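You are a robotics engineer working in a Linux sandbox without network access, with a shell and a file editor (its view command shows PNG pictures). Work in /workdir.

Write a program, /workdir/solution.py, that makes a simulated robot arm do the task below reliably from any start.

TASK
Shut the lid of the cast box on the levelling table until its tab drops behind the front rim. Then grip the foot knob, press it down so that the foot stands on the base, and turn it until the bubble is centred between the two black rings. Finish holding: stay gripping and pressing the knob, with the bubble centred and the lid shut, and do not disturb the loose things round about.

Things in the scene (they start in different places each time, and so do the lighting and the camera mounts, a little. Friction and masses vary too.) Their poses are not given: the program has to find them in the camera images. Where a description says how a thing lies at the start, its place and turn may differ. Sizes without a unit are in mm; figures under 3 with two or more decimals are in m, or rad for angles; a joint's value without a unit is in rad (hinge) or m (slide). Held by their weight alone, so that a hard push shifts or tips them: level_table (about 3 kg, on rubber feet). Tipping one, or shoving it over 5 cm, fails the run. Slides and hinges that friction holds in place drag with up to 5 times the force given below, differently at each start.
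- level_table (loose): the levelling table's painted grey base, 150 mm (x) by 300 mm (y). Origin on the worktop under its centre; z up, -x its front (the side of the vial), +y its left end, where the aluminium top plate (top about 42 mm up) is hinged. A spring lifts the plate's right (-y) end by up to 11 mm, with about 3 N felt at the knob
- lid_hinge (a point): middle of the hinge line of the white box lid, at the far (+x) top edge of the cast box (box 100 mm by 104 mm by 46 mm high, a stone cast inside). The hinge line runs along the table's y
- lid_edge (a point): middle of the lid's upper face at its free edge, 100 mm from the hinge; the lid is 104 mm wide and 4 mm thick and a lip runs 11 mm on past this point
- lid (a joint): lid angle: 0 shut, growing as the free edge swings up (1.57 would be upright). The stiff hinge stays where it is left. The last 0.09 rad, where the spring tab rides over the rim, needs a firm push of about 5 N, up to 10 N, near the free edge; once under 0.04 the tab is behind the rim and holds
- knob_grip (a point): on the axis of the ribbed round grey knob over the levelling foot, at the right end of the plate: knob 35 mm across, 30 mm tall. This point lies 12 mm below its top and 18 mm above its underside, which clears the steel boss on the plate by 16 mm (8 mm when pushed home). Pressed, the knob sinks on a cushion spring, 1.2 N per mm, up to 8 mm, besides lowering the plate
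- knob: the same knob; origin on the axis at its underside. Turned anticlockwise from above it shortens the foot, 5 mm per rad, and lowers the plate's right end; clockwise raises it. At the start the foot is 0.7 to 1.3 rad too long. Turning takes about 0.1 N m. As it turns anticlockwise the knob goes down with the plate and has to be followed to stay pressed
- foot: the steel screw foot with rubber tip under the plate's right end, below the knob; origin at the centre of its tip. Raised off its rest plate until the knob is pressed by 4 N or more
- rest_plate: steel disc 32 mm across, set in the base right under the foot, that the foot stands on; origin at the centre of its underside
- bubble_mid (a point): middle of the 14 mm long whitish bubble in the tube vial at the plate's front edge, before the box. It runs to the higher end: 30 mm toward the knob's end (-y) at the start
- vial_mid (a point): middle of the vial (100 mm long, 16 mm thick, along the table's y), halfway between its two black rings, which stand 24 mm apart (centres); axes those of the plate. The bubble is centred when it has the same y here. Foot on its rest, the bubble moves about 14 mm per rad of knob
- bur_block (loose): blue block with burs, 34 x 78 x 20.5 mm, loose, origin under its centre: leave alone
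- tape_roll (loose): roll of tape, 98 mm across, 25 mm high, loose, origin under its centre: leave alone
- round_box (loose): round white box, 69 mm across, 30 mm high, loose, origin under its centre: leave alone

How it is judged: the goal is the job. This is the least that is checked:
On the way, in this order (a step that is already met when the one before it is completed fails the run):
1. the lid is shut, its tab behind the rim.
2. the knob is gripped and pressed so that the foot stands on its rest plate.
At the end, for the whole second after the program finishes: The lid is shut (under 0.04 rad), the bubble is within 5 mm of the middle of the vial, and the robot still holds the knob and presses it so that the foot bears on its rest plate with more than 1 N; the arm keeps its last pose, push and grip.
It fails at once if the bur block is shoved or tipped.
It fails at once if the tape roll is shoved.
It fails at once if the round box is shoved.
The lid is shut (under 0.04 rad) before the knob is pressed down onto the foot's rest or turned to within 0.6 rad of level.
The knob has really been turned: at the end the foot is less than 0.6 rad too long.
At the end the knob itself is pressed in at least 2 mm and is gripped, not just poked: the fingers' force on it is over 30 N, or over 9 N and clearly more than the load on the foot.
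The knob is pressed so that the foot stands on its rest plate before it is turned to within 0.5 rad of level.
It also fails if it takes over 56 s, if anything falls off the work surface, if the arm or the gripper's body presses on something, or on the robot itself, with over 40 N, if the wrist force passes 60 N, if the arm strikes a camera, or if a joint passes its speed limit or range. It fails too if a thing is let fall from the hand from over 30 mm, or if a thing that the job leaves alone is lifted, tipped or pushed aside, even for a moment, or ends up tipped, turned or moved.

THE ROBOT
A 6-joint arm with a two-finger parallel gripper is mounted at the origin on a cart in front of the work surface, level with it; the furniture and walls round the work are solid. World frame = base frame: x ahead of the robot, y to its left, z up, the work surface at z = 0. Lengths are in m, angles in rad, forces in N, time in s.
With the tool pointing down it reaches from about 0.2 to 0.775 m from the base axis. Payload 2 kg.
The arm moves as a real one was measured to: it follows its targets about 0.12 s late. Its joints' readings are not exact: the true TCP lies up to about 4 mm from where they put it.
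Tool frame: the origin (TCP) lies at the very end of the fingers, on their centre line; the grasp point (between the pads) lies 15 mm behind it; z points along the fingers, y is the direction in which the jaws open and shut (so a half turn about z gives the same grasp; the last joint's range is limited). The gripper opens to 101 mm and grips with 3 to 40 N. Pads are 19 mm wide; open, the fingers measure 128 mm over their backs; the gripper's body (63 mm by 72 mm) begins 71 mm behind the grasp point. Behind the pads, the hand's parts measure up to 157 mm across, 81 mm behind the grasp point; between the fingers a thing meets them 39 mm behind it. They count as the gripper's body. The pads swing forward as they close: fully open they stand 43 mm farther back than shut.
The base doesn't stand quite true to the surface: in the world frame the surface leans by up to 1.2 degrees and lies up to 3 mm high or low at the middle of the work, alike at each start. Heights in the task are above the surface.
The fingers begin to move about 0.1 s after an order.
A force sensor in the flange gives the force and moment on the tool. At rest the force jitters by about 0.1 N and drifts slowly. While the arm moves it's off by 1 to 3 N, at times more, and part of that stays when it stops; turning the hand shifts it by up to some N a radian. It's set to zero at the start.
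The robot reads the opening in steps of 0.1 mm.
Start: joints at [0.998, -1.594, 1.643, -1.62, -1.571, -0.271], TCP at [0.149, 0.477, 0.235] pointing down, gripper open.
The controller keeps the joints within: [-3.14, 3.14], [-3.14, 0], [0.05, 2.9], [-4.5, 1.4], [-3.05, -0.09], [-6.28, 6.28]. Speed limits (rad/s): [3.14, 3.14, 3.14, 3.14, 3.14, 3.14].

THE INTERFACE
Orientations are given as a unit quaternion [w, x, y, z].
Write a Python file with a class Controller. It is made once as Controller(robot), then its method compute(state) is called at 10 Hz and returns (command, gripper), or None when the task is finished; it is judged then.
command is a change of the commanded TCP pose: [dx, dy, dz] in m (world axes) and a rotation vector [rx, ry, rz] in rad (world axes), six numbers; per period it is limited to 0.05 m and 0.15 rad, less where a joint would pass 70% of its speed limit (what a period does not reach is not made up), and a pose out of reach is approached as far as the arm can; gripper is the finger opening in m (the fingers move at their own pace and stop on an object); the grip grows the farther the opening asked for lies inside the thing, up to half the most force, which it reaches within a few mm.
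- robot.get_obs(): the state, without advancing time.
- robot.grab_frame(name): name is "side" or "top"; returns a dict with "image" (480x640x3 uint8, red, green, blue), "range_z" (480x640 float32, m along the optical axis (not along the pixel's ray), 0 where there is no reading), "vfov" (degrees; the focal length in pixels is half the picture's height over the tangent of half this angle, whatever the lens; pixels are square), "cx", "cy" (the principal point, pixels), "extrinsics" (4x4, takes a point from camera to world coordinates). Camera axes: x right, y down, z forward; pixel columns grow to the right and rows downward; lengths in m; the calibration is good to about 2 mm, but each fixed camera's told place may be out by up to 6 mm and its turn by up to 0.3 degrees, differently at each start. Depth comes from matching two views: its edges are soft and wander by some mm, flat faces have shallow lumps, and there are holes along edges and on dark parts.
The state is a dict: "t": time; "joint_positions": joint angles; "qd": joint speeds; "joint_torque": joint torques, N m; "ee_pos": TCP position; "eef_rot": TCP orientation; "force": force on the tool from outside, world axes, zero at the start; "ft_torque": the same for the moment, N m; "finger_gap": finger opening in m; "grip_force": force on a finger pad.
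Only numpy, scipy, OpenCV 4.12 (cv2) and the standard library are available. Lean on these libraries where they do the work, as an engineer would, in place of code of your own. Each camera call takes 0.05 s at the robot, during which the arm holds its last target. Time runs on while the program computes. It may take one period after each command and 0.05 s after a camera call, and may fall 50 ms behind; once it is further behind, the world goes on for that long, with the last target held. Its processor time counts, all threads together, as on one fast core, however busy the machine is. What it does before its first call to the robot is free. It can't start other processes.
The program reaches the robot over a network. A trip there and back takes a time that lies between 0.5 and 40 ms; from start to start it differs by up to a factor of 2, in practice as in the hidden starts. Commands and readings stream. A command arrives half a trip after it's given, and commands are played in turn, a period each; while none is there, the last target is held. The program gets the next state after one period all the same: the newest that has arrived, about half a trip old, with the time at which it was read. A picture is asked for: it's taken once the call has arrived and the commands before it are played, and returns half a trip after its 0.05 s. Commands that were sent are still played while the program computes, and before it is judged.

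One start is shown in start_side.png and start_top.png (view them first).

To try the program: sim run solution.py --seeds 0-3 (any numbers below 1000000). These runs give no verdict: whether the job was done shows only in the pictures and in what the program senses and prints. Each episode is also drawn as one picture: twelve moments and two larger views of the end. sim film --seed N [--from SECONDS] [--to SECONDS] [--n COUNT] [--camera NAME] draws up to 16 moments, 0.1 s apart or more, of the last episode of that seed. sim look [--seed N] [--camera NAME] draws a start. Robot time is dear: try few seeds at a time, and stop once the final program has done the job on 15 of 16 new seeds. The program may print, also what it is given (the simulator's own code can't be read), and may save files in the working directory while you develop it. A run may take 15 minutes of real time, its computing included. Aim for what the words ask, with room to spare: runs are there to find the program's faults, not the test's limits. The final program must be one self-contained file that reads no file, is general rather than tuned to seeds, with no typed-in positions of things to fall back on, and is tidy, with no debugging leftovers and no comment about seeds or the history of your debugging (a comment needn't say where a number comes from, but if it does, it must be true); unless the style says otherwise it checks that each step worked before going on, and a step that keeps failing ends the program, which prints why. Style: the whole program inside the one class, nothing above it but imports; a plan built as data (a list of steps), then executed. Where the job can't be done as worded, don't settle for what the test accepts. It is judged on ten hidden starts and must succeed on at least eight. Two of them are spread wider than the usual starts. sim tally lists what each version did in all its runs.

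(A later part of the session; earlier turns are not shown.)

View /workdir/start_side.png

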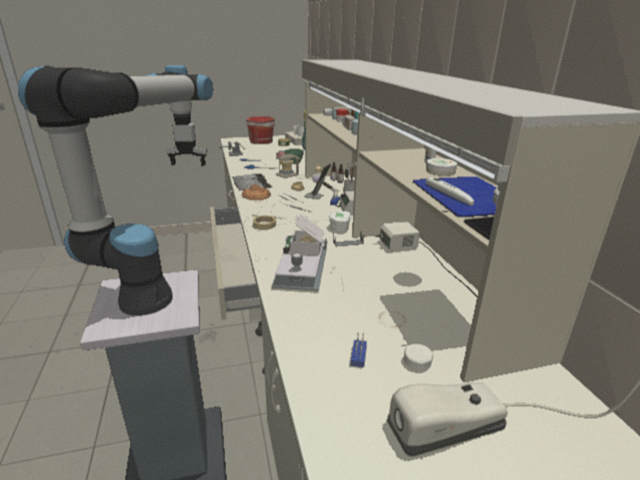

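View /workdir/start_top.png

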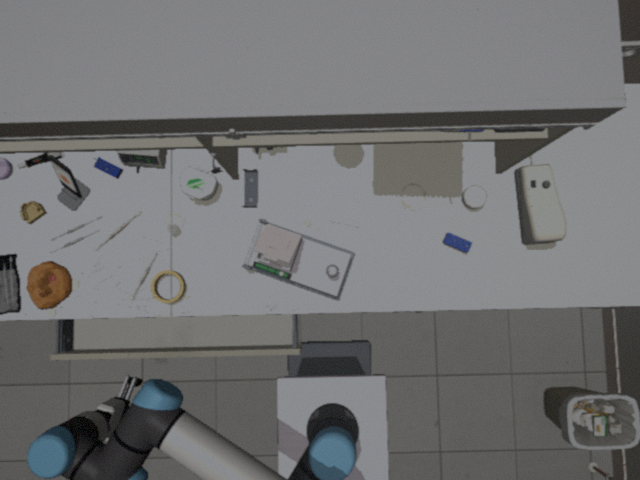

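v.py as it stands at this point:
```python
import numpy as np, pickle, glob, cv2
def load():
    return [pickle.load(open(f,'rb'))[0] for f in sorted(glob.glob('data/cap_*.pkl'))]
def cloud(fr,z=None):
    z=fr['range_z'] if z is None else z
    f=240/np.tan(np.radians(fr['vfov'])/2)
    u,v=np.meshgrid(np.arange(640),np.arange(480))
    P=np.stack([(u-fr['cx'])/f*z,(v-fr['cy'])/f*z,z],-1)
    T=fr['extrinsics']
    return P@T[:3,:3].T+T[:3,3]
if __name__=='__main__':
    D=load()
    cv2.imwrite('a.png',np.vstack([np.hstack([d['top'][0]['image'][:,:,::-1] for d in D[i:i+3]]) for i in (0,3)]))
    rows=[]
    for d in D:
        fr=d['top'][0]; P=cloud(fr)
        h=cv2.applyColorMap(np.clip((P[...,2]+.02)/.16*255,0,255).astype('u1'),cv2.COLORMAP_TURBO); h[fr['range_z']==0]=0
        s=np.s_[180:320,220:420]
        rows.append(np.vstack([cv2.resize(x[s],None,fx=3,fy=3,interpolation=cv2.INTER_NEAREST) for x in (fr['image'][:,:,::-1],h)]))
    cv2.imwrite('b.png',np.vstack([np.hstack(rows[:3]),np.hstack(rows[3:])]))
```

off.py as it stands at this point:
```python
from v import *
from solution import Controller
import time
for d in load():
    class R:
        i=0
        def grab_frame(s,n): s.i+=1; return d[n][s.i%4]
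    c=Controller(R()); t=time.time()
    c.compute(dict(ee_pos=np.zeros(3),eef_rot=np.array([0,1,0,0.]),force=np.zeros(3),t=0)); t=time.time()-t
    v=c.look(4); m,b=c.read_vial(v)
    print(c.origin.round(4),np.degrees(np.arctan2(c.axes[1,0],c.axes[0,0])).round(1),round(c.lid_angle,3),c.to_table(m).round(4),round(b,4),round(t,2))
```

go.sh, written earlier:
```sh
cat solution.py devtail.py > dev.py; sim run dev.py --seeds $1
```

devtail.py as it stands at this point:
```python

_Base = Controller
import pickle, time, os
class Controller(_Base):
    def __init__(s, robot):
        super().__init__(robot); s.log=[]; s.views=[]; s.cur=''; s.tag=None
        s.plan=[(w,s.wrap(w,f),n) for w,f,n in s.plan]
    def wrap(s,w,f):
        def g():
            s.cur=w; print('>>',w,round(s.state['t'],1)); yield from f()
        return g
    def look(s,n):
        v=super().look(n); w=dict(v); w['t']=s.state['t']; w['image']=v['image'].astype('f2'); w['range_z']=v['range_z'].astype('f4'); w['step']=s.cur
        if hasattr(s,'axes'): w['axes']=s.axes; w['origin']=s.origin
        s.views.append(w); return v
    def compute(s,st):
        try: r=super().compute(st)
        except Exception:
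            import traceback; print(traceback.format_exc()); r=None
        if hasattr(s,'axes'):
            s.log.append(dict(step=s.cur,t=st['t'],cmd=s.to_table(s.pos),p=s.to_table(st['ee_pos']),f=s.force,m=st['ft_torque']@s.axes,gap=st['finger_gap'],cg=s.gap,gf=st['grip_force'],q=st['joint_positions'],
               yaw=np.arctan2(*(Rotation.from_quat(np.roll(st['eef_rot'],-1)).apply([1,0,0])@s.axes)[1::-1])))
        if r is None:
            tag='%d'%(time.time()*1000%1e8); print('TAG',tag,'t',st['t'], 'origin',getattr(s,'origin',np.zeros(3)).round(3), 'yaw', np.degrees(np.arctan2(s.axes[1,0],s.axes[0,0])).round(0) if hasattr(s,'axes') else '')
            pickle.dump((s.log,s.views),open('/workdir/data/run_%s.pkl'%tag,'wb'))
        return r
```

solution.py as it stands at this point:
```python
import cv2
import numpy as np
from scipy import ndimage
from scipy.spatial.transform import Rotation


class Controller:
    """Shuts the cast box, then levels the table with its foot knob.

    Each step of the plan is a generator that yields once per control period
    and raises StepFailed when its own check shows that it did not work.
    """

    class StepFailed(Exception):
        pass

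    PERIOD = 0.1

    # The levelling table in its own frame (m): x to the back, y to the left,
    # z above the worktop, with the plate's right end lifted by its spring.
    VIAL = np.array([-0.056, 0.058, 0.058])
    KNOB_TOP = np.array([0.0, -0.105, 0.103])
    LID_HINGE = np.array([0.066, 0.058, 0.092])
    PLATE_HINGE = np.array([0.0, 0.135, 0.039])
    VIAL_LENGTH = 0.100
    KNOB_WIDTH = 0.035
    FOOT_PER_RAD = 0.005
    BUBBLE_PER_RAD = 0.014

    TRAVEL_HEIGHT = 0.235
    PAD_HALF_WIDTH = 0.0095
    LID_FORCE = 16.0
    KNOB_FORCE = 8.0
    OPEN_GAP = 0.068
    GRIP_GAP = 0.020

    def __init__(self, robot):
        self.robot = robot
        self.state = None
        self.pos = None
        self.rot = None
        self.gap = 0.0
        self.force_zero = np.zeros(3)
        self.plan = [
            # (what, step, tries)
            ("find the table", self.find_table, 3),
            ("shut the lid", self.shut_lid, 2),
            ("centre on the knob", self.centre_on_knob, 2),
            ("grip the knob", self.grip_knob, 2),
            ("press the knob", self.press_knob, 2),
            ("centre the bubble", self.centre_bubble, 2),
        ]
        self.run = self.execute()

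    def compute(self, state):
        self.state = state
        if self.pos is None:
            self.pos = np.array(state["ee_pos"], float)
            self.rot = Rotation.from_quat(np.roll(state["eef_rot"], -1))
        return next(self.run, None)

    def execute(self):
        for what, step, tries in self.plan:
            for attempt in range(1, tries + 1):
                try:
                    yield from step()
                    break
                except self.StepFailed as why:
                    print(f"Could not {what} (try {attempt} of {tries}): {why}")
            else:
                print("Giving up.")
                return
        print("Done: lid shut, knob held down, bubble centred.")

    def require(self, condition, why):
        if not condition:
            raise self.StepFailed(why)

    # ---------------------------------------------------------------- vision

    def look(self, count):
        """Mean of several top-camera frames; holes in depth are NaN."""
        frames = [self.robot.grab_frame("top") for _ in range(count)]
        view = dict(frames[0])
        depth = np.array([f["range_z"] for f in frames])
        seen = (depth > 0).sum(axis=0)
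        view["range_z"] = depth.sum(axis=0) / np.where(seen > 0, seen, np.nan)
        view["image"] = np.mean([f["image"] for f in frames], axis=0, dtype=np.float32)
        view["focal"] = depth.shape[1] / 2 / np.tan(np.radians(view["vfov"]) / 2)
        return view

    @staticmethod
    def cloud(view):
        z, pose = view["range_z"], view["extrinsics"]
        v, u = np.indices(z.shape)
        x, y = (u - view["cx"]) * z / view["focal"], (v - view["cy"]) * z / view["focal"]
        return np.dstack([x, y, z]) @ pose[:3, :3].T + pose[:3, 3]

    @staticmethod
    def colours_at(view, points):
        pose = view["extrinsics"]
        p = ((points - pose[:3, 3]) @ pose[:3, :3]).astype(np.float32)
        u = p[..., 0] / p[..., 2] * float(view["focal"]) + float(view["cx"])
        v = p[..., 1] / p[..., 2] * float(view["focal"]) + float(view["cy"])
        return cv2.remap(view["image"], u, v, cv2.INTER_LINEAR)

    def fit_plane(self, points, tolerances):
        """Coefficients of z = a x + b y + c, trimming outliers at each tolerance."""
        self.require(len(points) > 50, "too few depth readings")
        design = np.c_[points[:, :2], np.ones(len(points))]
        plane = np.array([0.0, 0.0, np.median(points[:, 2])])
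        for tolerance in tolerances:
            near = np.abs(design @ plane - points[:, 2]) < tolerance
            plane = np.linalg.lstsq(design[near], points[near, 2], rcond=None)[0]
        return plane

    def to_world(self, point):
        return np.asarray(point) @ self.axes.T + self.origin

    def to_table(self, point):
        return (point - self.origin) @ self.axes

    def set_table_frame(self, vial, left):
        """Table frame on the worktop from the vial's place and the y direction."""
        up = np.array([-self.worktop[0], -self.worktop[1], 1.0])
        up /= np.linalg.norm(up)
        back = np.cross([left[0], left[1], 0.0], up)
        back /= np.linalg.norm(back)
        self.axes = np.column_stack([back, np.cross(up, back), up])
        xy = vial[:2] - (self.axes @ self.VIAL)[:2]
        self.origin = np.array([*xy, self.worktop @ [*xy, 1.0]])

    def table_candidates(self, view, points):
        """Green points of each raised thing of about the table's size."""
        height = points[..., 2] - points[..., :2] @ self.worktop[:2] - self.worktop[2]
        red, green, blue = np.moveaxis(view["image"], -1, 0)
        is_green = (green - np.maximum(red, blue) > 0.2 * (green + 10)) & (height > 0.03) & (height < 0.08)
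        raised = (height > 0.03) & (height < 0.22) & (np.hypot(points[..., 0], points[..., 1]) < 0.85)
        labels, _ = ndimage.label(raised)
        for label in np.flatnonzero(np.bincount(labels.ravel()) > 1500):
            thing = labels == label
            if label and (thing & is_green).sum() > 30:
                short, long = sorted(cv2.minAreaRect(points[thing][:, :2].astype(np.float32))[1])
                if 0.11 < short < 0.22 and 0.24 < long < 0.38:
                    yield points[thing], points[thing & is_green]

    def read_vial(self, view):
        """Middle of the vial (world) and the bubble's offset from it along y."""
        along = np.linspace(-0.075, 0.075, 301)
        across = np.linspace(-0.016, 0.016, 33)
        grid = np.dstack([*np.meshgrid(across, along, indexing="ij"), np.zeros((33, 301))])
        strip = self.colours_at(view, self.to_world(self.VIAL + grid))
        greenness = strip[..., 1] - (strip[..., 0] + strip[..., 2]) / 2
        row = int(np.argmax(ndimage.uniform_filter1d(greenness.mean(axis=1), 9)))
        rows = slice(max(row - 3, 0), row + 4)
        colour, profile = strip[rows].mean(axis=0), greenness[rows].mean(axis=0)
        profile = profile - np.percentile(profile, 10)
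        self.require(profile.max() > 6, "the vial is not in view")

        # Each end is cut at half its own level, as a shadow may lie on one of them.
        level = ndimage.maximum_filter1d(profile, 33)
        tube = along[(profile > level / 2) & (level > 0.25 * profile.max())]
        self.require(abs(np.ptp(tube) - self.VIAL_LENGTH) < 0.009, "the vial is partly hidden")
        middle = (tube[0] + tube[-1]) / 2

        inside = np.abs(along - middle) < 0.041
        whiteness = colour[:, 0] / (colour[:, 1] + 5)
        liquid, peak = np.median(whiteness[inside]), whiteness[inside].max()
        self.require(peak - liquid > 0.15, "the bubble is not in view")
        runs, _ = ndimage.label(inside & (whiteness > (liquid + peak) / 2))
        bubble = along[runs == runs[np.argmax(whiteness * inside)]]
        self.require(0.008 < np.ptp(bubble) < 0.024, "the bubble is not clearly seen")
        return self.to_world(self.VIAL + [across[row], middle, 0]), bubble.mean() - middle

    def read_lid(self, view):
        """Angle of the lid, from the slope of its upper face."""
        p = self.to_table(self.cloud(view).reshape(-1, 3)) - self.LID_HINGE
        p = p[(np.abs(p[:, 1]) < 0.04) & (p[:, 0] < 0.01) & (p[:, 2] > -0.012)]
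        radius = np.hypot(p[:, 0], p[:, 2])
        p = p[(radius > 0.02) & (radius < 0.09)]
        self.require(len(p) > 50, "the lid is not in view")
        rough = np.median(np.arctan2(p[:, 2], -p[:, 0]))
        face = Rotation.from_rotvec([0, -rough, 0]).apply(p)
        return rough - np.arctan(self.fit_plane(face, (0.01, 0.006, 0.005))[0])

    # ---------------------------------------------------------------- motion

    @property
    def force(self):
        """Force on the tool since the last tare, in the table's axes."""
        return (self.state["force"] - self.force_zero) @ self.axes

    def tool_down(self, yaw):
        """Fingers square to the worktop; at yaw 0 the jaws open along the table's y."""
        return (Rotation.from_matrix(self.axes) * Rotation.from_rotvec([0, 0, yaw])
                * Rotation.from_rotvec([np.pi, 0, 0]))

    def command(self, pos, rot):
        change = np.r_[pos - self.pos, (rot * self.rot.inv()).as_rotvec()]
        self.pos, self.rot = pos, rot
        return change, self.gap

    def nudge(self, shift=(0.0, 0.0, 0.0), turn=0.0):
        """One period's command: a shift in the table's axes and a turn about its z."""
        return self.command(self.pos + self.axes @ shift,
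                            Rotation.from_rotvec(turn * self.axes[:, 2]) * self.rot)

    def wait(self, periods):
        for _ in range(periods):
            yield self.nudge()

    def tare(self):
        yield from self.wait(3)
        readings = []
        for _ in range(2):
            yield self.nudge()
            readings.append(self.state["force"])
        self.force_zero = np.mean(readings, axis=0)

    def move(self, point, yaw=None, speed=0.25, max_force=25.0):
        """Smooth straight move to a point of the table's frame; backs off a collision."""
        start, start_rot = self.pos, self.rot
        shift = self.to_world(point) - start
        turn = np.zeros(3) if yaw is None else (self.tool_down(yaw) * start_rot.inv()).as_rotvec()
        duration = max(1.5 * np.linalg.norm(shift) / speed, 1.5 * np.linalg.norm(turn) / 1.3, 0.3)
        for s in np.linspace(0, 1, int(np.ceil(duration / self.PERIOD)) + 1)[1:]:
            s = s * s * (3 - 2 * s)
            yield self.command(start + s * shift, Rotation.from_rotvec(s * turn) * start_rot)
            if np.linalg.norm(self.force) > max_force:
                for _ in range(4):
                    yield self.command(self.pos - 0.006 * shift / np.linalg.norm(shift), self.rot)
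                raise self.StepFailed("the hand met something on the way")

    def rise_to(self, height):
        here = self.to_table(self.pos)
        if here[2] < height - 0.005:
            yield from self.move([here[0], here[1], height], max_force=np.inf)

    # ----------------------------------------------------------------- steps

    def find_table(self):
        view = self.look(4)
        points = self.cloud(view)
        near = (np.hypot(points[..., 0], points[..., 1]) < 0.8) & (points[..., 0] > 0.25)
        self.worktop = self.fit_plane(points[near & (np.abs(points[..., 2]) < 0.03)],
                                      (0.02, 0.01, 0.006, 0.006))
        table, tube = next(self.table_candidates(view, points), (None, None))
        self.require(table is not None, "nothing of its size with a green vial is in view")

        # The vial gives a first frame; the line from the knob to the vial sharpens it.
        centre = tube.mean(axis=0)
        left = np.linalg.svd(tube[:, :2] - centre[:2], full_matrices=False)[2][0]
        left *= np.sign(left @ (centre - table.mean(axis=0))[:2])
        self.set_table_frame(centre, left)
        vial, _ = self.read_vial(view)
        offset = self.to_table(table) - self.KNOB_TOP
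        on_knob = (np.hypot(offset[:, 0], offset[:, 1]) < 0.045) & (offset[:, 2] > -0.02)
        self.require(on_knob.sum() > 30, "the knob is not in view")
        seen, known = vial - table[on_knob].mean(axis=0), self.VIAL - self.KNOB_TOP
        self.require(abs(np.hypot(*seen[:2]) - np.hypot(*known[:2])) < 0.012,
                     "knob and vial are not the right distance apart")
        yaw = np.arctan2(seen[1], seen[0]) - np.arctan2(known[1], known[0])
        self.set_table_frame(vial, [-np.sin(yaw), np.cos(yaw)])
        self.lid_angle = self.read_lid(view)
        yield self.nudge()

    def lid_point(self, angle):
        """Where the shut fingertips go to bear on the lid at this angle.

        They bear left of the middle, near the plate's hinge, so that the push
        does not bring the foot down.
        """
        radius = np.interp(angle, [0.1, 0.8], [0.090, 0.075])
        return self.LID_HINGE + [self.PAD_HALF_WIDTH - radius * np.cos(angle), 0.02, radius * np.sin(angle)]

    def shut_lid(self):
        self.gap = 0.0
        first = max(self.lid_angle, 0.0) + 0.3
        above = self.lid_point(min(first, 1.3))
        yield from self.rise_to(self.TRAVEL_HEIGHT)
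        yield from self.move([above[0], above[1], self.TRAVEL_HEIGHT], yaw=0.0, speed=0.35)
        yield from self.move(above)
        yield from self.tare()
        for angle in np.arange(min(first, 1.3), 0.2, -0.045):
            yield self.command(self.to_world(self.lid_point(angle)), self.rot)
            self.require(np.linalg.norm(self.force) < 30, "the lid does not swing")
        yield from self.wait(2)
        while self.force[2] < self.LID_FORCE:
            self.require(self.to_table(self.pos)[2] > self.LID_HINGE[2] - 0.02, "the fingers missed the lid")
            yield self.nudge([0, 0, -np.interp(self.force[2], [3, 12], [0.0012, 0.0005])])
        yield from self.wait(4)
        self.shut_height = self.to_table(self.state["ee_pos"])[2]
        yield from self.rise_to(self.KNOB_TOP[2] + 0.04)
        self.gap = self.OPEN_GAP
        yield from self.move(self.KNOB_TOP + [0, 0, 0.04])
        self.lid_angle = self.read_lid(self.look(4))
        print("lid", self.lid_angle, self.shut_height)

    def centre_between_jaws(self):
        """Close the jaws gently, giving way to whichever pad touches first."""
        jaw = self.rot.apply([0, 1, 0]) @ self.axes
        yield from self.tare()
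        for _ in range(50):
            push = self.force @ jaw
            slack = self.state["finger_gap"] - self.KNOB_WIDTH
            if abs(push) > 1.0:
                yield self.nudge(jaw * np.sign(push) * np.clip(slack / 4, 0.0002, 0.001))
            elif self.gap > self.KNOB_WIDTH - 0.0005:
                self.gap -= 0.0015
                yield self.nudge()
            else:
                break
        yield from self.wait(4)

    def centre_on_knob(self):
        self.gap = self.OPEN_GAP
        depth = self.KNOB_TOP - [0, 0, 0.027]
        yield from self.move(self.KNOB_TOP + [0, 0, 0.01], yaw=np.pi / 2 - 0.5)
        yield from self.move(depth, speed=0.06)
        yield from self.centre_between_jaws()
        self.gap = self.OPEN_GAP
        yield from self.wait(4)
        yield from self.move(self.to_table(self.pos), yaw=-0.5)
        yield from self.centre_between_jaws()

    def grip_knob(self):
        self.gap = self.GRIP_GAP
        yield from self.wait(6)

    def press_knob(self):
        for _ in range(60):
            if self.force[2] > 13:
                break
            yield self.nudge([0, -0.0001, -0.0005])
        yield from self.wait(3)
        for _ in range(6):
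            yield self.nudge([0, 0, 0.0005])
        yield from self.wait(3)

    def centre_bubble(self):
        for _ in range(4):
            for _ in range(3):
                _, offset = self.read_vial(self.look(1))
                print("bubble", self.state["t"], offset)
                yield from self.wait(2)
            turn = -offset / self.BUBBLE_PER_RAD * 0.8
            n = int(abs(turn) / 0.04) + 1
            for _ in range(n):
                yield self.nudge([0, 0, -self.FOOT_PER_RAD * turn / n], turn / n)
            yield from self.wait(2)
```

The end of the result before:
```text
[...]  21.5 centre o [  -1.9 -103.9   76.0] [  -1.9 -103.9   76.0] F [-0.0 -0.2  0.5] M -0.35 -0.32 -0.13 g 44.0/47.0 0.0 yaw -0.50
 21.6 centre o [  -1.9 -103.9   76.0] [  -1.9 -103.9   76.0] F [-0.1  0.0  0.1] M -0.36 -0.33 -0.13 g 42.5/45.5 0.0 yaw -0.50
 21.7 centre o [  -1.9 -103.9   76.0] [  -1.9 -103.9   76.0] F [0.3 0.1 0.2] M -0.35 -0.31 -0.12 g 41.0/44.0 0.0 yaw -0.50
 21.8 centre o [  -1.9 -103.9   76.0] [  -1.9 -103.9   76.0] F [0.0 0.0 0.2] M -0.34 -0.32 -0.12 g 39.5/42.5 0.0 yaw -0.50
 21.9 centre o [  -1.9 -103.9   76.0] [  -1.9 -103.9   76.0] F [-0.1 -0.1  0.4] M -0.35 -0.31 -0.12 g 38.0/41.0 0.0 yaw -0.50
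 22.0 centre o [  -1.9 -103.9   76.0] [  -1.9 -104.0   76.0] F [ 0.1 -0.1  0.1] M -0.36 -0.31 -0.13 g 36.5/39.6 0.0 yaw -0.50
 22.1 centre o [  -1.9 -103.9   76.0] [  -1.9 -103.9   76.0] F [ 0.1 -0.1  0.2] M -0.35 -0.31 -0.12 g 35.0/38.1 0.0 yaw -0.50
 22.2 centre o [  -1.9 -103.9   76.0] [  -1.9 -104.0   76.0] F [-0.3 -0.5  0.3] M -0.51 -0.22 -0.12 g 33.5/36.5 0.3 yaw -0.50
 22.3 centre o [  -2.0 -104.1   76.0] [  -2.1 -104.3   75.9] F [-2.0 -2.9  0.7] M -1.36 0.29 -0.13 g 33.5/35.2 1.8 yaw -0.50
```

```bash
cd /workdir; cat > v5.py <<'E'
from v import *
from solution import Controller as C
log,views=pickle.load(open('data/run_23825870.pkl','rb'))
v=views[-1]; P=C.cloud(v).reshape(-1,3); P=P[np.isfinite(P[:,2])]
K=v['origin']+v['axes']@log[-1]['p']; print(K, log[-1]['q'])
img=np.zeros((800,1600,3),'u1')
s=(P[:,2]>.2)&(P[:,0]>.2)&(P[:,0]<.99)&(abs(P[:,1])<.39)
col=cv2.applyColorMap(np.clip((P[s,2]-.2)/.5*255,0,255).astype('u1')[:,None],cv2.COLORMAP_TURBO)[:,0]
for p,c in zip(P[s],col): cv2.circle(img,(int(400-p[1]*1000),int(1000-p[0]*1000)),1,c.tolist(),-1)
cv2.circle(img,(int(400-K[1]*1000),int(1000-K[0]*1000)),4,(255,255,255),-1)
Ps=np.vstack([cloud(d['side'][0]).reshape(-1,3)[d['side'][0]['range_z'].ravel()>0] for d in load()[:2]])
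for Q,c in ((Ps,(0,160,255)),(P,(255,255,255))):
    s=(Q[:,2]>0)&(Q[:,2]<.79)&(Q[:,0]>.2)&(Q[:,0]<.99)&(abs(Q[:,1])<.3)
    img[(799-Q[s,2]*1000).astype(int),(600+Q[s,0]*1000).astype(int)]=c
for x in range(3,10): cv2.line(img,(600+x*100,0),(600+x*100,800),(60,60,60)); cv2.putText(img,'.%d'%x,(600+x*100,15),0,.5,(255,255,255))
for z in range(1,8): cv2.line(img,(800,799-z*100),(1600,799-z*100),(60,60,60)); cv2.putText(img,'.%d'%z,(800,799-z*100),0,.5,(255,255,255))
cv2.imwrite('a.png',img)
for v in views[1:2]:
    Q=(C.cloud(v).reshape(-1,3)-v['origin'])@v['axes']; s=(abs(Q[:,0]-.016)<.035)&(abs(Q[:,1]-.058)<.035); print('lid top',np.median(Q[s,2]))
E
python v5.py
```

View /workdir/a.png

```text
[ 0.54089812 -0.08617242  0.06069626] [-0.412248 -1.366164  1.855632 -2.053596 -1.559496 -0.43956 ]
lid top 0.09677179613796057
```

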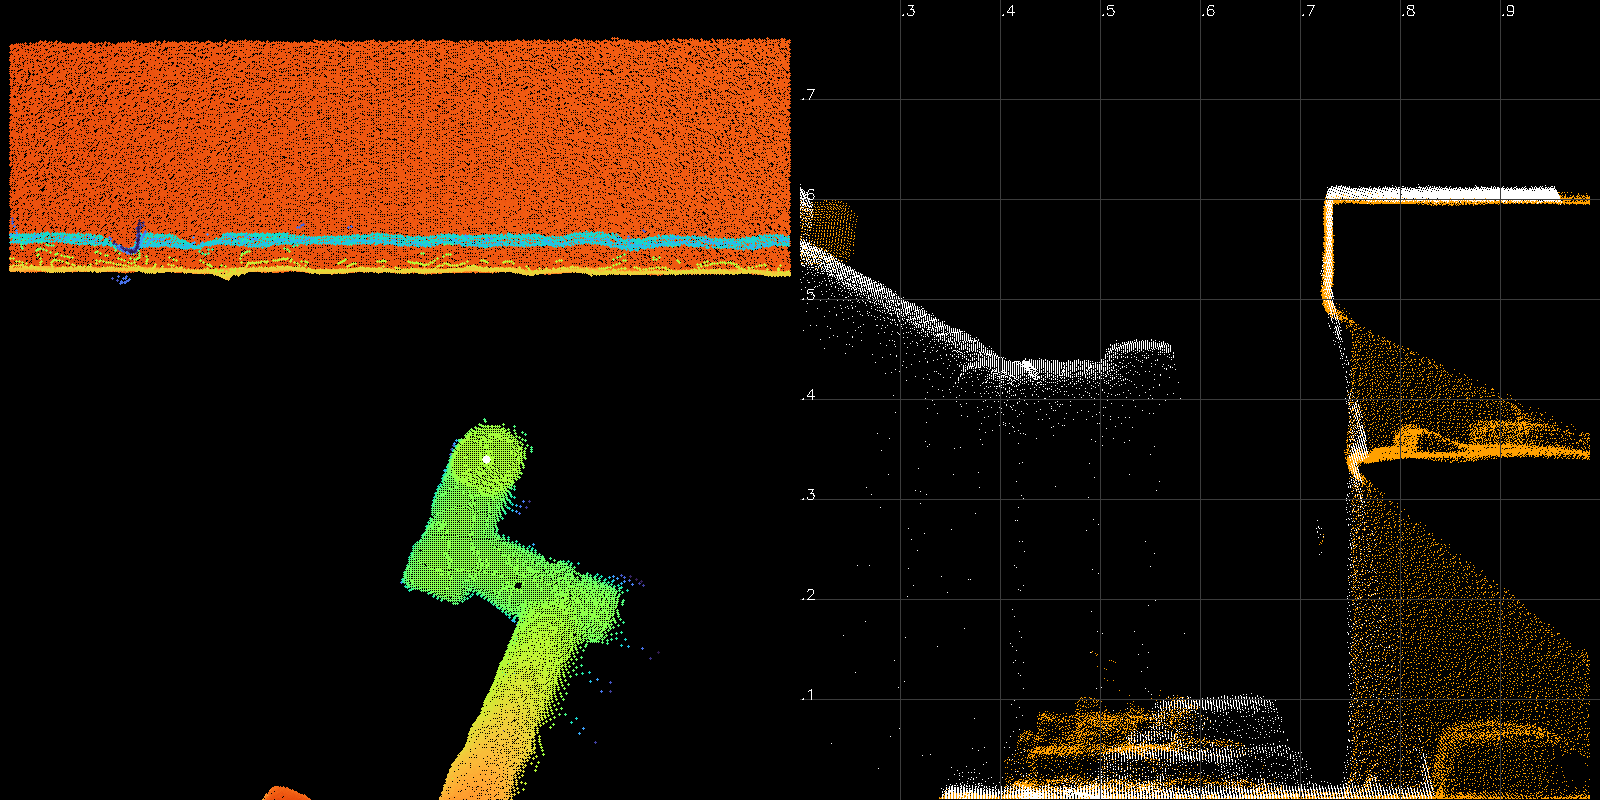

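```bash
cd /workdir; cat > solution.py <<'E'
import cv2
import numpy as np
from scipy import ndimage
from scipy.spatial.transform import Rotation


class Controller:
    """Shuts the cast box, then levels the table with its foot knob.

    The top camera finds the table and reads the bubble; touch checks the lid
    and finds the knob's axis. Each step of the plan is a generator that yields
    one command per period and raises StepFailed if its check does not pass.
    """

    class StepFailed(Exception):
        pass

    PERIOD = 0.1
    TIME_LIMIT = 54.0
    TRIES = 3

    # The levelling table in its own frame: x to the back, y to the left, z above
    # the worktop, with the plate's right end lifted by its spring.
    VIAL = np.array([-0.056, 0.058, 0.058])
    KNOB_TOP = np.array([0.0, -0.105, 0.103])
    LID_HINGE = np.array([0.066, 0.058, 0.094])
    VIAL_LENGTH = 0.100
    KNOB_GAP = 0.0335  # opening read when both pads just touch the knob
    FOOT_PER_RAD = 0.005
    BUBBLE_PER_RAD = 0.014

    # The hand.
    PAD_HALF_WIDTH = 0.0095
    PAD_SETBACK = 0.019  # TCP to the middle of the pads, at the knob's width
    SENSOR_LEVER = 0.3  # force sensor to the pads

    # How the job is done.
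    TRAVEL_HEIGHT = 0.235
    LID_LEAN = 0.1  # keeps the wrist back from the shelf
    KNOB_LEAN = 0.17  # keeps the wrist out of the camera's view of the vial
    KNOB_HEADING = 0.4  # hand's world yaw at the grip: the turn swings the wrist to the right
    LID_FORCE = 14.0
    KNOB_FORCE = 8.0
    BUBBLE_TOLERANCE = 0.001

    def __init__(self, robot):
        self.robot = robot
        self.state = None
        self.pos = self.rot = None  # commanded TCP pose
        self.gap = 0.0  # commanded opening
        self.force_zero, self.moment_zero = np.zeros(3), np.zeros(3)
        self.worktop = self.origin = self.axes = self.lid_angle = None
        self.lid_force = self.LID_FORCE
        self.open_gap = 0.07
        self.plan = [
            # (name, step, where to resume if it fails)
            ("find the table", self.find_table, "find the table"),
            ("shut the lid", self.shut_lid, "shut the lid"),
            ("check the lid", self.check_lid, "shut the lid"),
            ("grip the knob", self.grip_knob, "grip the knob"),
            ("press the knob", self.press_knob, "grip the knob"),
            ("centre the bubble", self.centre_bubble, "grip the knob"),
            ("check the hold", self.check_hold, "centre the bubble"),
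        ]
        self.commands = self.execute()

    def compute(self, state):
        self.state = state
        if self.pos is None:
            self.pos = np.array(state["ee_pos"], float)
            self.rot = Rotation.from_quat(np.roll(state["eef_rot"], -1))
        if state["t"] > self.TIME_LIMIT:
            print("Giving up: out of time.")
            return None
        return next(self.commands, None)

    def execute(self):
        names = [name for name, _, _ in self.plan]
        failures = dict.fromkeys(names, 0)
        index = 0
        while index < len(self.plan):
            name, step, resume = self.plan[index]
            try:
                yield from step()
                index += 1
            except self.StepFailed as why:
                failures[name] += 1
                print(f"Step '{name}' failed: {why}.")
                if failures[name] == self.TRIES:
                    print(f"Giving up after {self.TRIES} tries.")
                    return
                index = names.index(resume)

    def require(self, condition, why):
        if not condition:
            raise self.StepFailed(why)

    # ------------------------------------------------------------------ steps

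    def find_table(self):
        """Fix the table's frame from its vial and knob, and read the lid's angle."""
        view = self.look(4)
        points = self.cloud(view)
        ahead = (np.hypot(points[..., 0], points[..., 1]) < 0.8) & (points[..., 0] > 0.25)
        self.worktop = self.fit_plane(points[ahead & (np.abs(points[..., 2]) < 0.03)],
                                      (0.02, 0.01, 0.006, 0.006))
        table, tube = self.segment_table(view, points)

        # The vial gives a first frame; the line from the knob to the vial sharpens it.
        centre = tube.mean(axis=0)
        left = np.linalg.svd(tube[:, :2] - centre[:2], full_matrices=False)[2][0]
        left *= np.sign(left @ (centre - table.mean(axis=0))[:2])
        self.set_table_frame(centre, np.arctan2(-left[0], left[1]))
        vial, _ = self.read_vial(view)
        offset = self.to_table(table) - self.KNOB_TOP
        on_knob = (np.hypot(offset[:, 0], offset[:, 1]) < 0.045) & (offset[:, 2] > -0.02)
        self.require(on_knob.sum() > 30, "the knob is not in view")
        seen, known = vial - table[on_knob].mean(axis=0), self.VIAL - self.KNOB_TOP
        self.require(abs(np.hypot(*seen[:2]) - np.hypot(*known[:2])) < 0.015,
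                     "knob and vial are not the right distance apart")
        self.set_table_frame(vial, np.arctan2(seen[1], seen[0]) - np.arctan2(known[1], known[0]))
        self.lid_angle = self.read_lid(table)
        yield from self.wait(1)

    def shut_lid(self):
        """Swing the lid down with the shut fingertips, then push it home."""
        self.gap = 0.0
        first = max(self.lid_angle, 0.1) + 0.1
        above = self.lid_point(first) + [0, 0, 0.015]
        if np.linalg.norm((self.to_table(self.pos) - above)[:2]) > 0.1:
            yield from self.move([*above[:2], self.TRAVEL_HEIGHT], self.hand(0.0, self.LID_LEAN), speed=0.35)
        else:
            yield from self.rise_to(above[2])
        yield from self.move(above, self.hand(0.0, self.LID_LEAN))
        yield from self.tare()
        yield from self.move(self.lid_point(first), speed=0.06)
        for angle in np.arange(first, 0.2, -0.045):
            yield self.command(self.to_world(self.lid_point(angle)), self.rot)
            self.require(np.linalg.norm(self.force) < 25, "the lid does not swing")
        yield from self.push_on_lid(self.lid_force)

    def check_lid(self):
        """Feel the lid's height near its free edge and near its hinge."""
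        level = self.to_table(self.state["ee_pos"])[2]
        edge = self.lid_point(0.0)
        touches = []
        for x in (edge[0], edge[0] + 0.06):
            yield from self.rise_to(level + 0.008)
            yield from self.move([x, edge[1], level + 0.008])
            yield from self.tare()
            touches.append((yield from self.push_on_lid(2.5)))
        yield from self.rise_to(level + 0.012)
        back, _, up = touches[1] - touches[0]
        self.lid_angle = np.arctan2(-up, back)
        self.lid_force += 4.0
        self.require(self.lid_angle < 0.035, f"the lid stands {self.lid_angle:.3f} rad open")
        # The shut lid's height is known, so this touch also corrects the camera's.
        self.origin = self.origin + (touches[1][2] - self.LID_HINGE[2]) * self.axes[:, 2]

    def grip_knob(self):
        """Feel for the knob's axis in two directions at right angles, then grip."""
        open_gap, self.open_gap = self.open_gap, 0.09
        if self.state["grip_force"] > 5:
            self.gap = open_gap
            yield from self.wait(5)
        yaw = self.KNOB_HEADING - np.arctan2(self.axes[1, 0], self.axes[0, 0])
        across, final = self.hand(yaw - np.pi / 2, 0.0), self.hand(yaw, self.KNOB_LEAN)
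        yield from self.rise_to(self.KNOB_TOP[2] + 0.03)
        self.gap = open_gap
        yield from self.move(self.KNOB_TOP + [0, 0, 0.02], across)
        yield from self.tare()
        pads = self.KNOB_TOP - [0, 0, 0.011]
        yield from self.move(self.tcp_for(pads, across), speed=0.08, max_force=8.0)
        pads = pads + (yield from self.feel_between_jaws())
        self.gap = 0.06
        yield from self.move(self.tcp_for(pads, across))
        yield from self.move(self.tcp_for(pads, final), final)
        pads = pads + (yield from self.feel_between_jaws())
        yield from self.move(self.tcp_for(pads, final))
        self.gap = self.KNOB_GAP - 0.012
        for _ in range(6):
            yield self.nudge(self.give_way())
        self.require_grip()

    def press_knob(self):
        """Press until the foot stands and the cushion spring carries the rest."""
        start = self.to_table(self.pos)[2]
        while self.force[2] < self.KNOB_FORCE - 1.5:
            self.require(start - self.to_table(self.pos)[2] < 0.025, "the knob does not push back")
            yield self.nudge(self.give_way() - [0, 0, 0.0007])
        yield from self.hold_knob(5)
        self.require(start - self.to_table(self.pos)[2] > 0.006, "the knob does not sink")
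        self.require_press()

    def centre_bubble(self):
        """Turn by most of what the bubble asks for, let it settle, and look again."""
        turned = 0.0
        for _ in range(10):
            try:
                _, offset = self.read_vial(self.look(2))
            except self.StepFailed:
                # The foot starts too long, so turning on is safe for a while,
                # and it swings the wrist out of the camera's way.
                if turned > 1.0:
                    raise
                turn = 0.35
            else:
                if abs(offset) <= self.BUBBLE_TOLERANCE:
                    return
                turn = np.clip(-0.9 * offset / self.BUBBLE_PER_RAD, -0.8, 0.8)
            turned += turn
            self.require(abs(turned) < 2.0, "the bubble does not follow the knob")
            periods = int(np.ceil(abs(turn) / 0.05))
            yield from self.hold_knob(periods, turn / periods)
            yield from self.hold_knob(6)
            self.require_press()
        raise self.StepFailed("the bubble does not settle in the middle")

    def check_hold(self):
        yield from self.hold_knob(5)
        yield from self.wait(3)
        self.require_press()
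        _, offset = self.read_vial(self.look(2))
        self.require(abs(offset) <= 2 * self.BUBBLE_TOLERANCE, "the bubble has drifted")
        print(f"Done: lid shut, bubble {1000 * offset:+.1f} mm from the middle, "
              f"knob pressed with {self.force[2]:.1f} N.")

    # ------------------------------------------------------------------ touch

    def lid_point(self, angle):
        """TCP position at which the fingertips' front corner bears on the lid.

        It lies left of the lid's middle, near the plate's hinge, so that the
        push bears little on the sprung end of the plate.
        """
        radius = np.interp(angle, [0.1, 0.8], [0.088, 0.075])
        return self.LID_HINGE + [self.PAD_HALF_WIDTH - radius * np.cos(angle), 0.022, radius * np.sin(angle)]

    def push_on_lid(self, force):
        """Go down until the lid pushes back with this force; returns the TCP there."""
        while self.force[2] < force:
            self.require(self.to_table(self.pos)[2] > self.LID_HINGE[2] - 0.025, "the fingers missed the lid")
            yield self.nudge([0, 0, -np.interp(self.force[2], [3, 8], [0.0009, 0.0004])])
        return self.to_table(self.state["ee_pos"])

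    def feel_between_jaws(self):
        """Close until a pad touches; returns the knob's offset from the jaws' middle."""
        jaw = self.rot.apply([0, 1, 0]) @ self.axes
        yield from self.tare()
        while abs(self.side_force @ jaw) < 0.6 and self.state["finger_gap"] > self.KNOB_GAP + 0.0005:
            self.gap = max(self.gap - 0.002, self.KNOB_GAP)
            yield self.nudge()
        slack = max(self.state["finger_gap"] - self.KNOB_GAP, 0.0)
        self.gap = self.state["finger_gap"] + 0.002
        return jaw * np.sign(self.side_force @ jaw) * slack / 2

    def give_way(self):
        """A small shift that relieves the sideways force on the knob."""
        return np.clip(0.00005 * self.side_force, -0.0005, 0.0005)

    def hold_knob(self, periods, turn=0.0):
        """Keep the knob pressed, turning it by `turn` each period and following it down."""
        for _ in range(periods):
            press = np.clip(0.0001 * (self.KNOB_FORCE - self.force[2]), -0.0005, 0.0005)
            yield self.nudge(self.give_way() - [0, 0, press + self.FOOT_PER_RAD * turn], turn)

    def require_grip(self):
        self.require(self.state["grip_force"] > 15 and abs(self.state["finger_gap"] - self.KNOB_GAP) < 0.005,
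                     "the knob is not between the pads")

    def require_press(self):
        self.require_grip()
        self.require(self.force[2] > self.KNOB_FORCE - 2.5, "the knob is not pressed")

    def tare(self):
        """Let the arm come to rest, then zero the force sensor."""
        yield from self.wait(3)
        readings = []
        for _ in range(2):
            yield self.nudge()
            readings.append([self.state["force"], self.state["ft_torque"]])
        self.force_zero, self.moment_zero = np.mean(readings, axis=0)

    @property
    def force(self):
        """Force on the tool since the last tare, in the table's axes."""
        return (self.state["force"] - self.force_zero) @ self.axes

    @property
    def side_force(self):
        """Level force on the pads, from the moment, which drifts less as the hand turns."""
        moment = (self.state["ft_torque"] - self.moment_zero) @ self.axes
        lever = self.rot.apply([0, 0, self.SENSOR_LEVER]) @ self.axes
        up = self.force[2]
        return np.array([moment[1] + lever[0] * up, lever[1] * up - moment[0], 0.0]) / lever[2]

    # ----------------------------------------------------------------- motion

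    def hand(self, yaw, lean):
        """Fingers down, jaws along the table's y turned by yaw, leaning back about them."""
        return Rotation.from_matrix(self.axes) * Rotation.from_euler("ZYX", [yaw, -lean, np.pi])

    def tcp_for(self, pads, rot):
        return pads + rot.apply([0, 0, self.PAD_SETBACK]) @ self.axes

    def command(self, pos, rot):
        change = np.r_[pos - self.pos, (rot * self.rot.inv()).as_rotvec()]
        self.pos, self.rot = pos, rot
        return change, self.gap

    def nudge(self, shift=(0.0, 0.0, 0.0), turn=0.0):
        """A shift in the table's axes and a turn about the upright through the pads."""
        rot = Rotation.from_rotvec(turn * self.axes[:, 2]) * self.rot
        setback = [0, 0, self.PAD_SETBACK]
        return self.command(self.pos + self.axes @ shift + rot.apply(setback) - self.rot.apply(setback), rot)

    def wait(self, periods):
        for _ in range(periods):
            yield self.nudge()

    def move(self, point, rot=None, speed=0.25, max_force=35.0):
        """Smooth straight move to a point in the table's frame; stops if the hand is blocked."""
        start, start_rot = self.pos, self.rot
        shift = self.to_world(point) - start
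        turn = np.zeros(3) if rot is None else (rot * start_rot.inv()).as_rotvec()
        duration = max(1.5 * np.linalg.norm(shift) / speed, 1.5 * np.linalg.norm(turn) / 1.3, 0.3)
        for s in np.linspace(0, 1, int(np.ceil(duration / self.PERIOD)) + 1)[1:]:
            s = s * s * (3 - 2 * s)
            yield self.command(start + s * shift, Rotation.from_rotvec(s * turn) * start_rot)
            self.require(np.linalg.norm(self.force) < max_force, "the hand met something on its way")

    def rise_to(self, height):
        here = self.to_table(self.pos)
        if here[2] < height:
            yield from self.move([*here[:2], height], max_force=np.inf)

    # ----------------------------------------------------------------- vision

    def look(self, count):
        """Mean of several frames from the top camera; holes in the depth are NaN."""
        frames = [self.robot.grab_frame("top") for _ in range(count)]
        view = dict(frames[0])
        depth = np.array([frame["range_z"] for frame in frames])
        seen = (depth > 0).sum(axis=0)
        view["range_z"] = depth.sum(axis=0) / np.where(seen > 0, seen, np.nan)
        view["image"] = np.mean([frame["image"] for frame in frames], axis=0, dtype=np.float32)
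        view["focal"] = depth.shape[1] / 2 / np.tan(np.radians(view["vfov"]) / 2)
        return view

    @staticmethod
    def cloud(view):
        z, pose = view["range_z"], view["extrinsics"]
        v, u = np.indices(z.shape)
        x, y = (u - view["cx"]) * z / view["focal"], (v - view["cy"]) * z / view["focal"]
        return np.dstack([x, y, z]) @ pose[:3, :3].T + pose[:3, 3]

    @staticmethod
    def colours_at(view, points):
        pose = view["extrinsics"]
        local = (points - pose[:3, 3]) @ pose[:3, :3]
        pixels = view["focal"] * local[..., :2] / local[..., 2:] + [view["cx"], view["cy"]]
        return cv2.remap(view["image"], pixels.astype(np.float32), None, cv2.INTER_LINEAR)

    def fit_plane(self, points, tolerances):
        """Coefficients of z = a x + b y + c, trimming outliers at each tolerance in turn."""
        self.require(len(points) > 50, "too few depth readings")
        design = np.c_[points[:, :2], np.ones(len(points))]
        plane = np.array([0.0, 0.0, np.median(points[:, 2])])
        for tolerance in tolerances:
            near = np.abs(design @ plane - points[:, 2]) < tolerance
            plane = np.linalg.lstsq(design[near], points[near, 2], rcond=None)[0]
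        return plane

    def segment_table(self, view, points):
        """Points of the raised thing of the table's size that has green on it, and the green ones."""
        height = points[..., 2] - points[..., :2] @ self.worktop[:2] - self.worktop[2]
        red, green, blue = np.moveaxis(view["image"], -1, 0)
        is_green = (green - np.maximum(red, blue) > 0.2 * (green + 10)) & (height < 0.08)
        labels, _ = ndimage.label((height > 0.03) & (height < 0.22))
        for label in np.flatnonzero(np.bincount(labels[is_green]) > 30):
            thing = labels == label
            if label > 0:
                short, long = sorted(cv2.minAreaRect(points[thing][:, :2].astype(np.float32))[1])
                if 0.11 < short < 0.25 and 0.24 < long < 0.42:
                    return points[thing], points[thing & is_green]
        raise self.StepFailed("nothing of the table's size with a green vial is in view")

    def read_vial(self, view):
        """Middle of the vial in the world, and the bubble's offset from it along y."""
        along, across = np.linspace(-0.075, 0.075, 301), np.linspace(-0.016, 0.016, 33)
        grid = np.stack(np.meshgrid(across, along, [0.0], indexing="ij"), axis=-1)[:, :, 0]
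        strip = self.colours_at(view, self.to_world(self.VIAL + grid))
        greenness = strip[..., 1] - (strip[..., 0] + strip[..., 2]) / 2
        row = int(np.argmax(ndimage.uniform_filter1d(greenness.mean(axis=1), 9)))
        rows = slice(max(row - 3, 0), row + 4)
        colour, profile = strip[rows].mean(axis=0), greenness[rows].mean(axis=0)
        profile = profile - np.percentile(profile, 10)
        self.require(profile.max() > 6, "the vial is not in view")

        # The rings lie evenly about the middle of the green tube. Each of its ends
        # is cut at half its own level, as a shadow may lie on one of them.
        level = ndimage.maximum_filter1d(profile, 33)
        tube = along[(profile > level / 2) & (level > 0.25 * profile.max())]
        self.require(-0.008 < np.ptp(tube) - self.VIAL_LENGTH < 0.005, "the vial is partly hidden")
        middle = (tube[0] + tube[-1]) / 2

        inside = np.abs(along - middle) < 0.041
        whiteness = colour[:, 0] / (colour[:, 1] + 5)
        liquid, peak = np.median(whiteness[inside]), whiteness[inside].max()
        self.require(peak - liquid > 0.15, "the bubble is not in view")
        runs, _ = ndimage.label(inside & (whiteness > (liquid + peak) / 2))
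        bubble = along[runs == runs[np.argmax(whiteness * inside)]]
        self.require(0.008 < np.ptp(bubble) < 0.024, "the bubble is not clearly seen")
        return self.to_world(self.VIAL + [across[row], middle, 0]), bubble.mean() - middle

    def read_lid(self, table):
        """Angle of the lid, from the points of its upper face."""
        offset = self.to_table(table) - self.LID_HINGE
        radius = np.hypot(offset[:, 0], offset[:, 2])
        face = offset[(np.abs(offset[:, 1]) < 0.04) & (offset[:, 2] > -0.005) & (radius > 0.04) & (radius < 0.09)]
        self.require(len(face) > 50, "the lid is not in view")
        return np.percentile(np.arctan2(face[:, 2], -face[:, 0]), 70)

    def set_table_frame(self, vial, yaw):
        """Stand the table's frame on the worktop, given the vial's place."""
        up = np.array([-self.worktop[0], -self.worktop[1], 1.0])
        up /= np.linalg.norm(up)
        back = np.cross([-np.sin(yaw), np.cos(yaw), 0.0], up)
        back /= np.linalg.norm(back)
        self.axes = np.column_stack([back, np.cross(up, back), up])
        xy = (vial - self.axes @ self.VIAL)[:2]
        self.origin = np.array([*xy, self.worktop @ [*xy, 1.0]])

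    def to_world(self, point):
        return np.asarray(point) @ self.axes.T + self.origin

    def to_table(self, point):
        return (point - self.origin) @ self.axes
E
python - <<'E'
s=open('devtail.py').read()
s=s.replace("hasattr(s,'axes')","(s.axes is not None)").replace("m=st['ft_torque']@s.axes","m=np.r_[s.side_force[:2],(st['ft_torque']-s.moment_zero)@s.axes[:,2]]")
s=s.replace("s.cur=w; print('>>',w,round(s.state['t'],1)); yield from f()","""s.cur=w; o=s.origin; yield from f()
            if w=='find the table': s.note('lid0 %.2f'%s.lid_angle)
            if w=='check the lid': s.note('lid %.3f dz %.1f'%(s.lid_angle,(s.origin-o)[2]*1e3))
            if w in('grip the knob','press the knob'): s.note('%s@%.0fs %s'%(w[:5],s.state['t'],((s.to_table(s.pos-s.rot.apply([0,0,s.PAD_SETBACK]))-s.KNOB_TOP)*1e3).round(1)))""")
s=s.replace("    def look(s,n):","""    notes=''
    def note(s,x): s.notes+=x+' | '
    def read_vial(s,v):
        try: r=super().read_vial(v)
        except s.StepFailed as e: s.note('X '+str(e)); raise
        s.note('b%.1f'%(r[1]*1e3)); return r
    def look(s,n):""")
s=s.replace("            tag=","            print(s.notes); g=[l for l in s.log if l['step']=='press the knob']\n            if g: print('turn %.2f'%(s.log[-1]['yaw']-g[0]['yaw']),'Fz range',np.round([f([l['f'][2] for l in s.log if l['t']>g[-1]['t']] or [0]) for f in (min,max)],1),'side',s.side_force.round(1),'grip',round(st['grip_force'],1))\n            tag=")
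open('devtail.py','w').write(s)
E
python off.py; sh go.sh 1-3
```

```text
[0.4816 0.0374 0.0031] 3.2 0.911 [-0.056   0.0583  0.058 ] -0.0302 0.04
[ 0.537   0.0971 -0.0023] 20.8 0.707 [-0.056  0.058  0.058] -0.0302 0.03
[0.5842 0.0134 0.0024] -22.3 0.755 [-0.056  0.058  0.058] -0.03 0.03
[ 0.5778 -0.0506 -0.0043] -19.5 0.824 [-0.056   0.0583  0.058 ] -0.0302 0.03
[ 0.5682 -0.0607 -0.    ] 17.1 0.802 [-0.056  0.058  0.058] -0.0302 0.03
[ 0.483   0.0428 -0.0058] -19.6 0.705 [-0.056   0.0577  0.058 ] -0.03 0.03
seed 1: ran (30.15 s)
  peaks (forces smoothed over 0.04 s; joint_speed as a share of its limit): {'wrist_N': 19.67, 'joint_speed': 0.4}
  printed:
    Done: lid shut, bubble -1.0 mm from the middle, knob pressed with 7.7 N.
    b-30.2 | lid0 0.71 | lid -0.001 dz 4.5 | grip @22s [  0.5  -8.6 -11. ] | press@24s [ -0.1  -9.3 -23.1] | b-14.5 | b-3.2 | b-0.5 | b-1.0 | 
    turn 1.01 Fz range [7.  8.3] side [ 0. -0. -0.] grip 16.9
    TAG 24050277 t 28.7 origin [0.537 0.097 0.002] yaw 21.0
seed 2: ran (31.04 s)
  peaks (forces smoothed over 0.04 s; joint_speed as a share of its limit): {'wrist_N': 19.02, 'joint_speed': 0.41}
  printed:
    Done: lid shut, bubble +0.5 mm from the middle, knob pressed with 8.0 N.
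    b-30.0 | lid0 0.82 | lid -0.001 dz 5.1 | grip @23s [ -0.7  -1.2 -11. ] | press@25s [ -1.4  -2.2 -22.5] | b-14.7 | b-4.5 | b0.0 | b0.5 | 
    turn 1.09 Fz range [6.7 8.7] side [ 0. -0. -0.] grip 17.4
    TAG 24051179 t 29.575 origin [ 0.578 -0.051  0.001] yaw -20.0
seed 3: ran (30.41 s)
  peaks (forces smoothed over 0.04 s; joint_speed as a share of its limit): {'wrist_N': 22.1, 'joint_speed': 0.41}
  printed:
    Done: lid shut, bubble -0.2 mm from the middle, knob pressed with 7.9 N.
    b-29.8 | lid0 0.91 | lid -0.000 dz 0.1 | grip @22s [  2.5   5.6 -11. ] | press@24s [  1.8   5.1 -22.7] | b-14.2 | b-3.5 | b-0.2 | b-0.2 | 
    turn 1.03 Fz range [6.6 8.3] side [-0.  0. -0.] grip 18.8
    TAG 24050881 t 28.9667 origin [0.482 0.037 0.003] yaw 3.0
seed 1 drawn, picture: /workdir/pics/film_10_1.png
seed 2 drawn, picture: /workdir/pics/film_10_2.png
seed 3 drawn, picture: /workdir/pics/film_10_3.png
3 run
```

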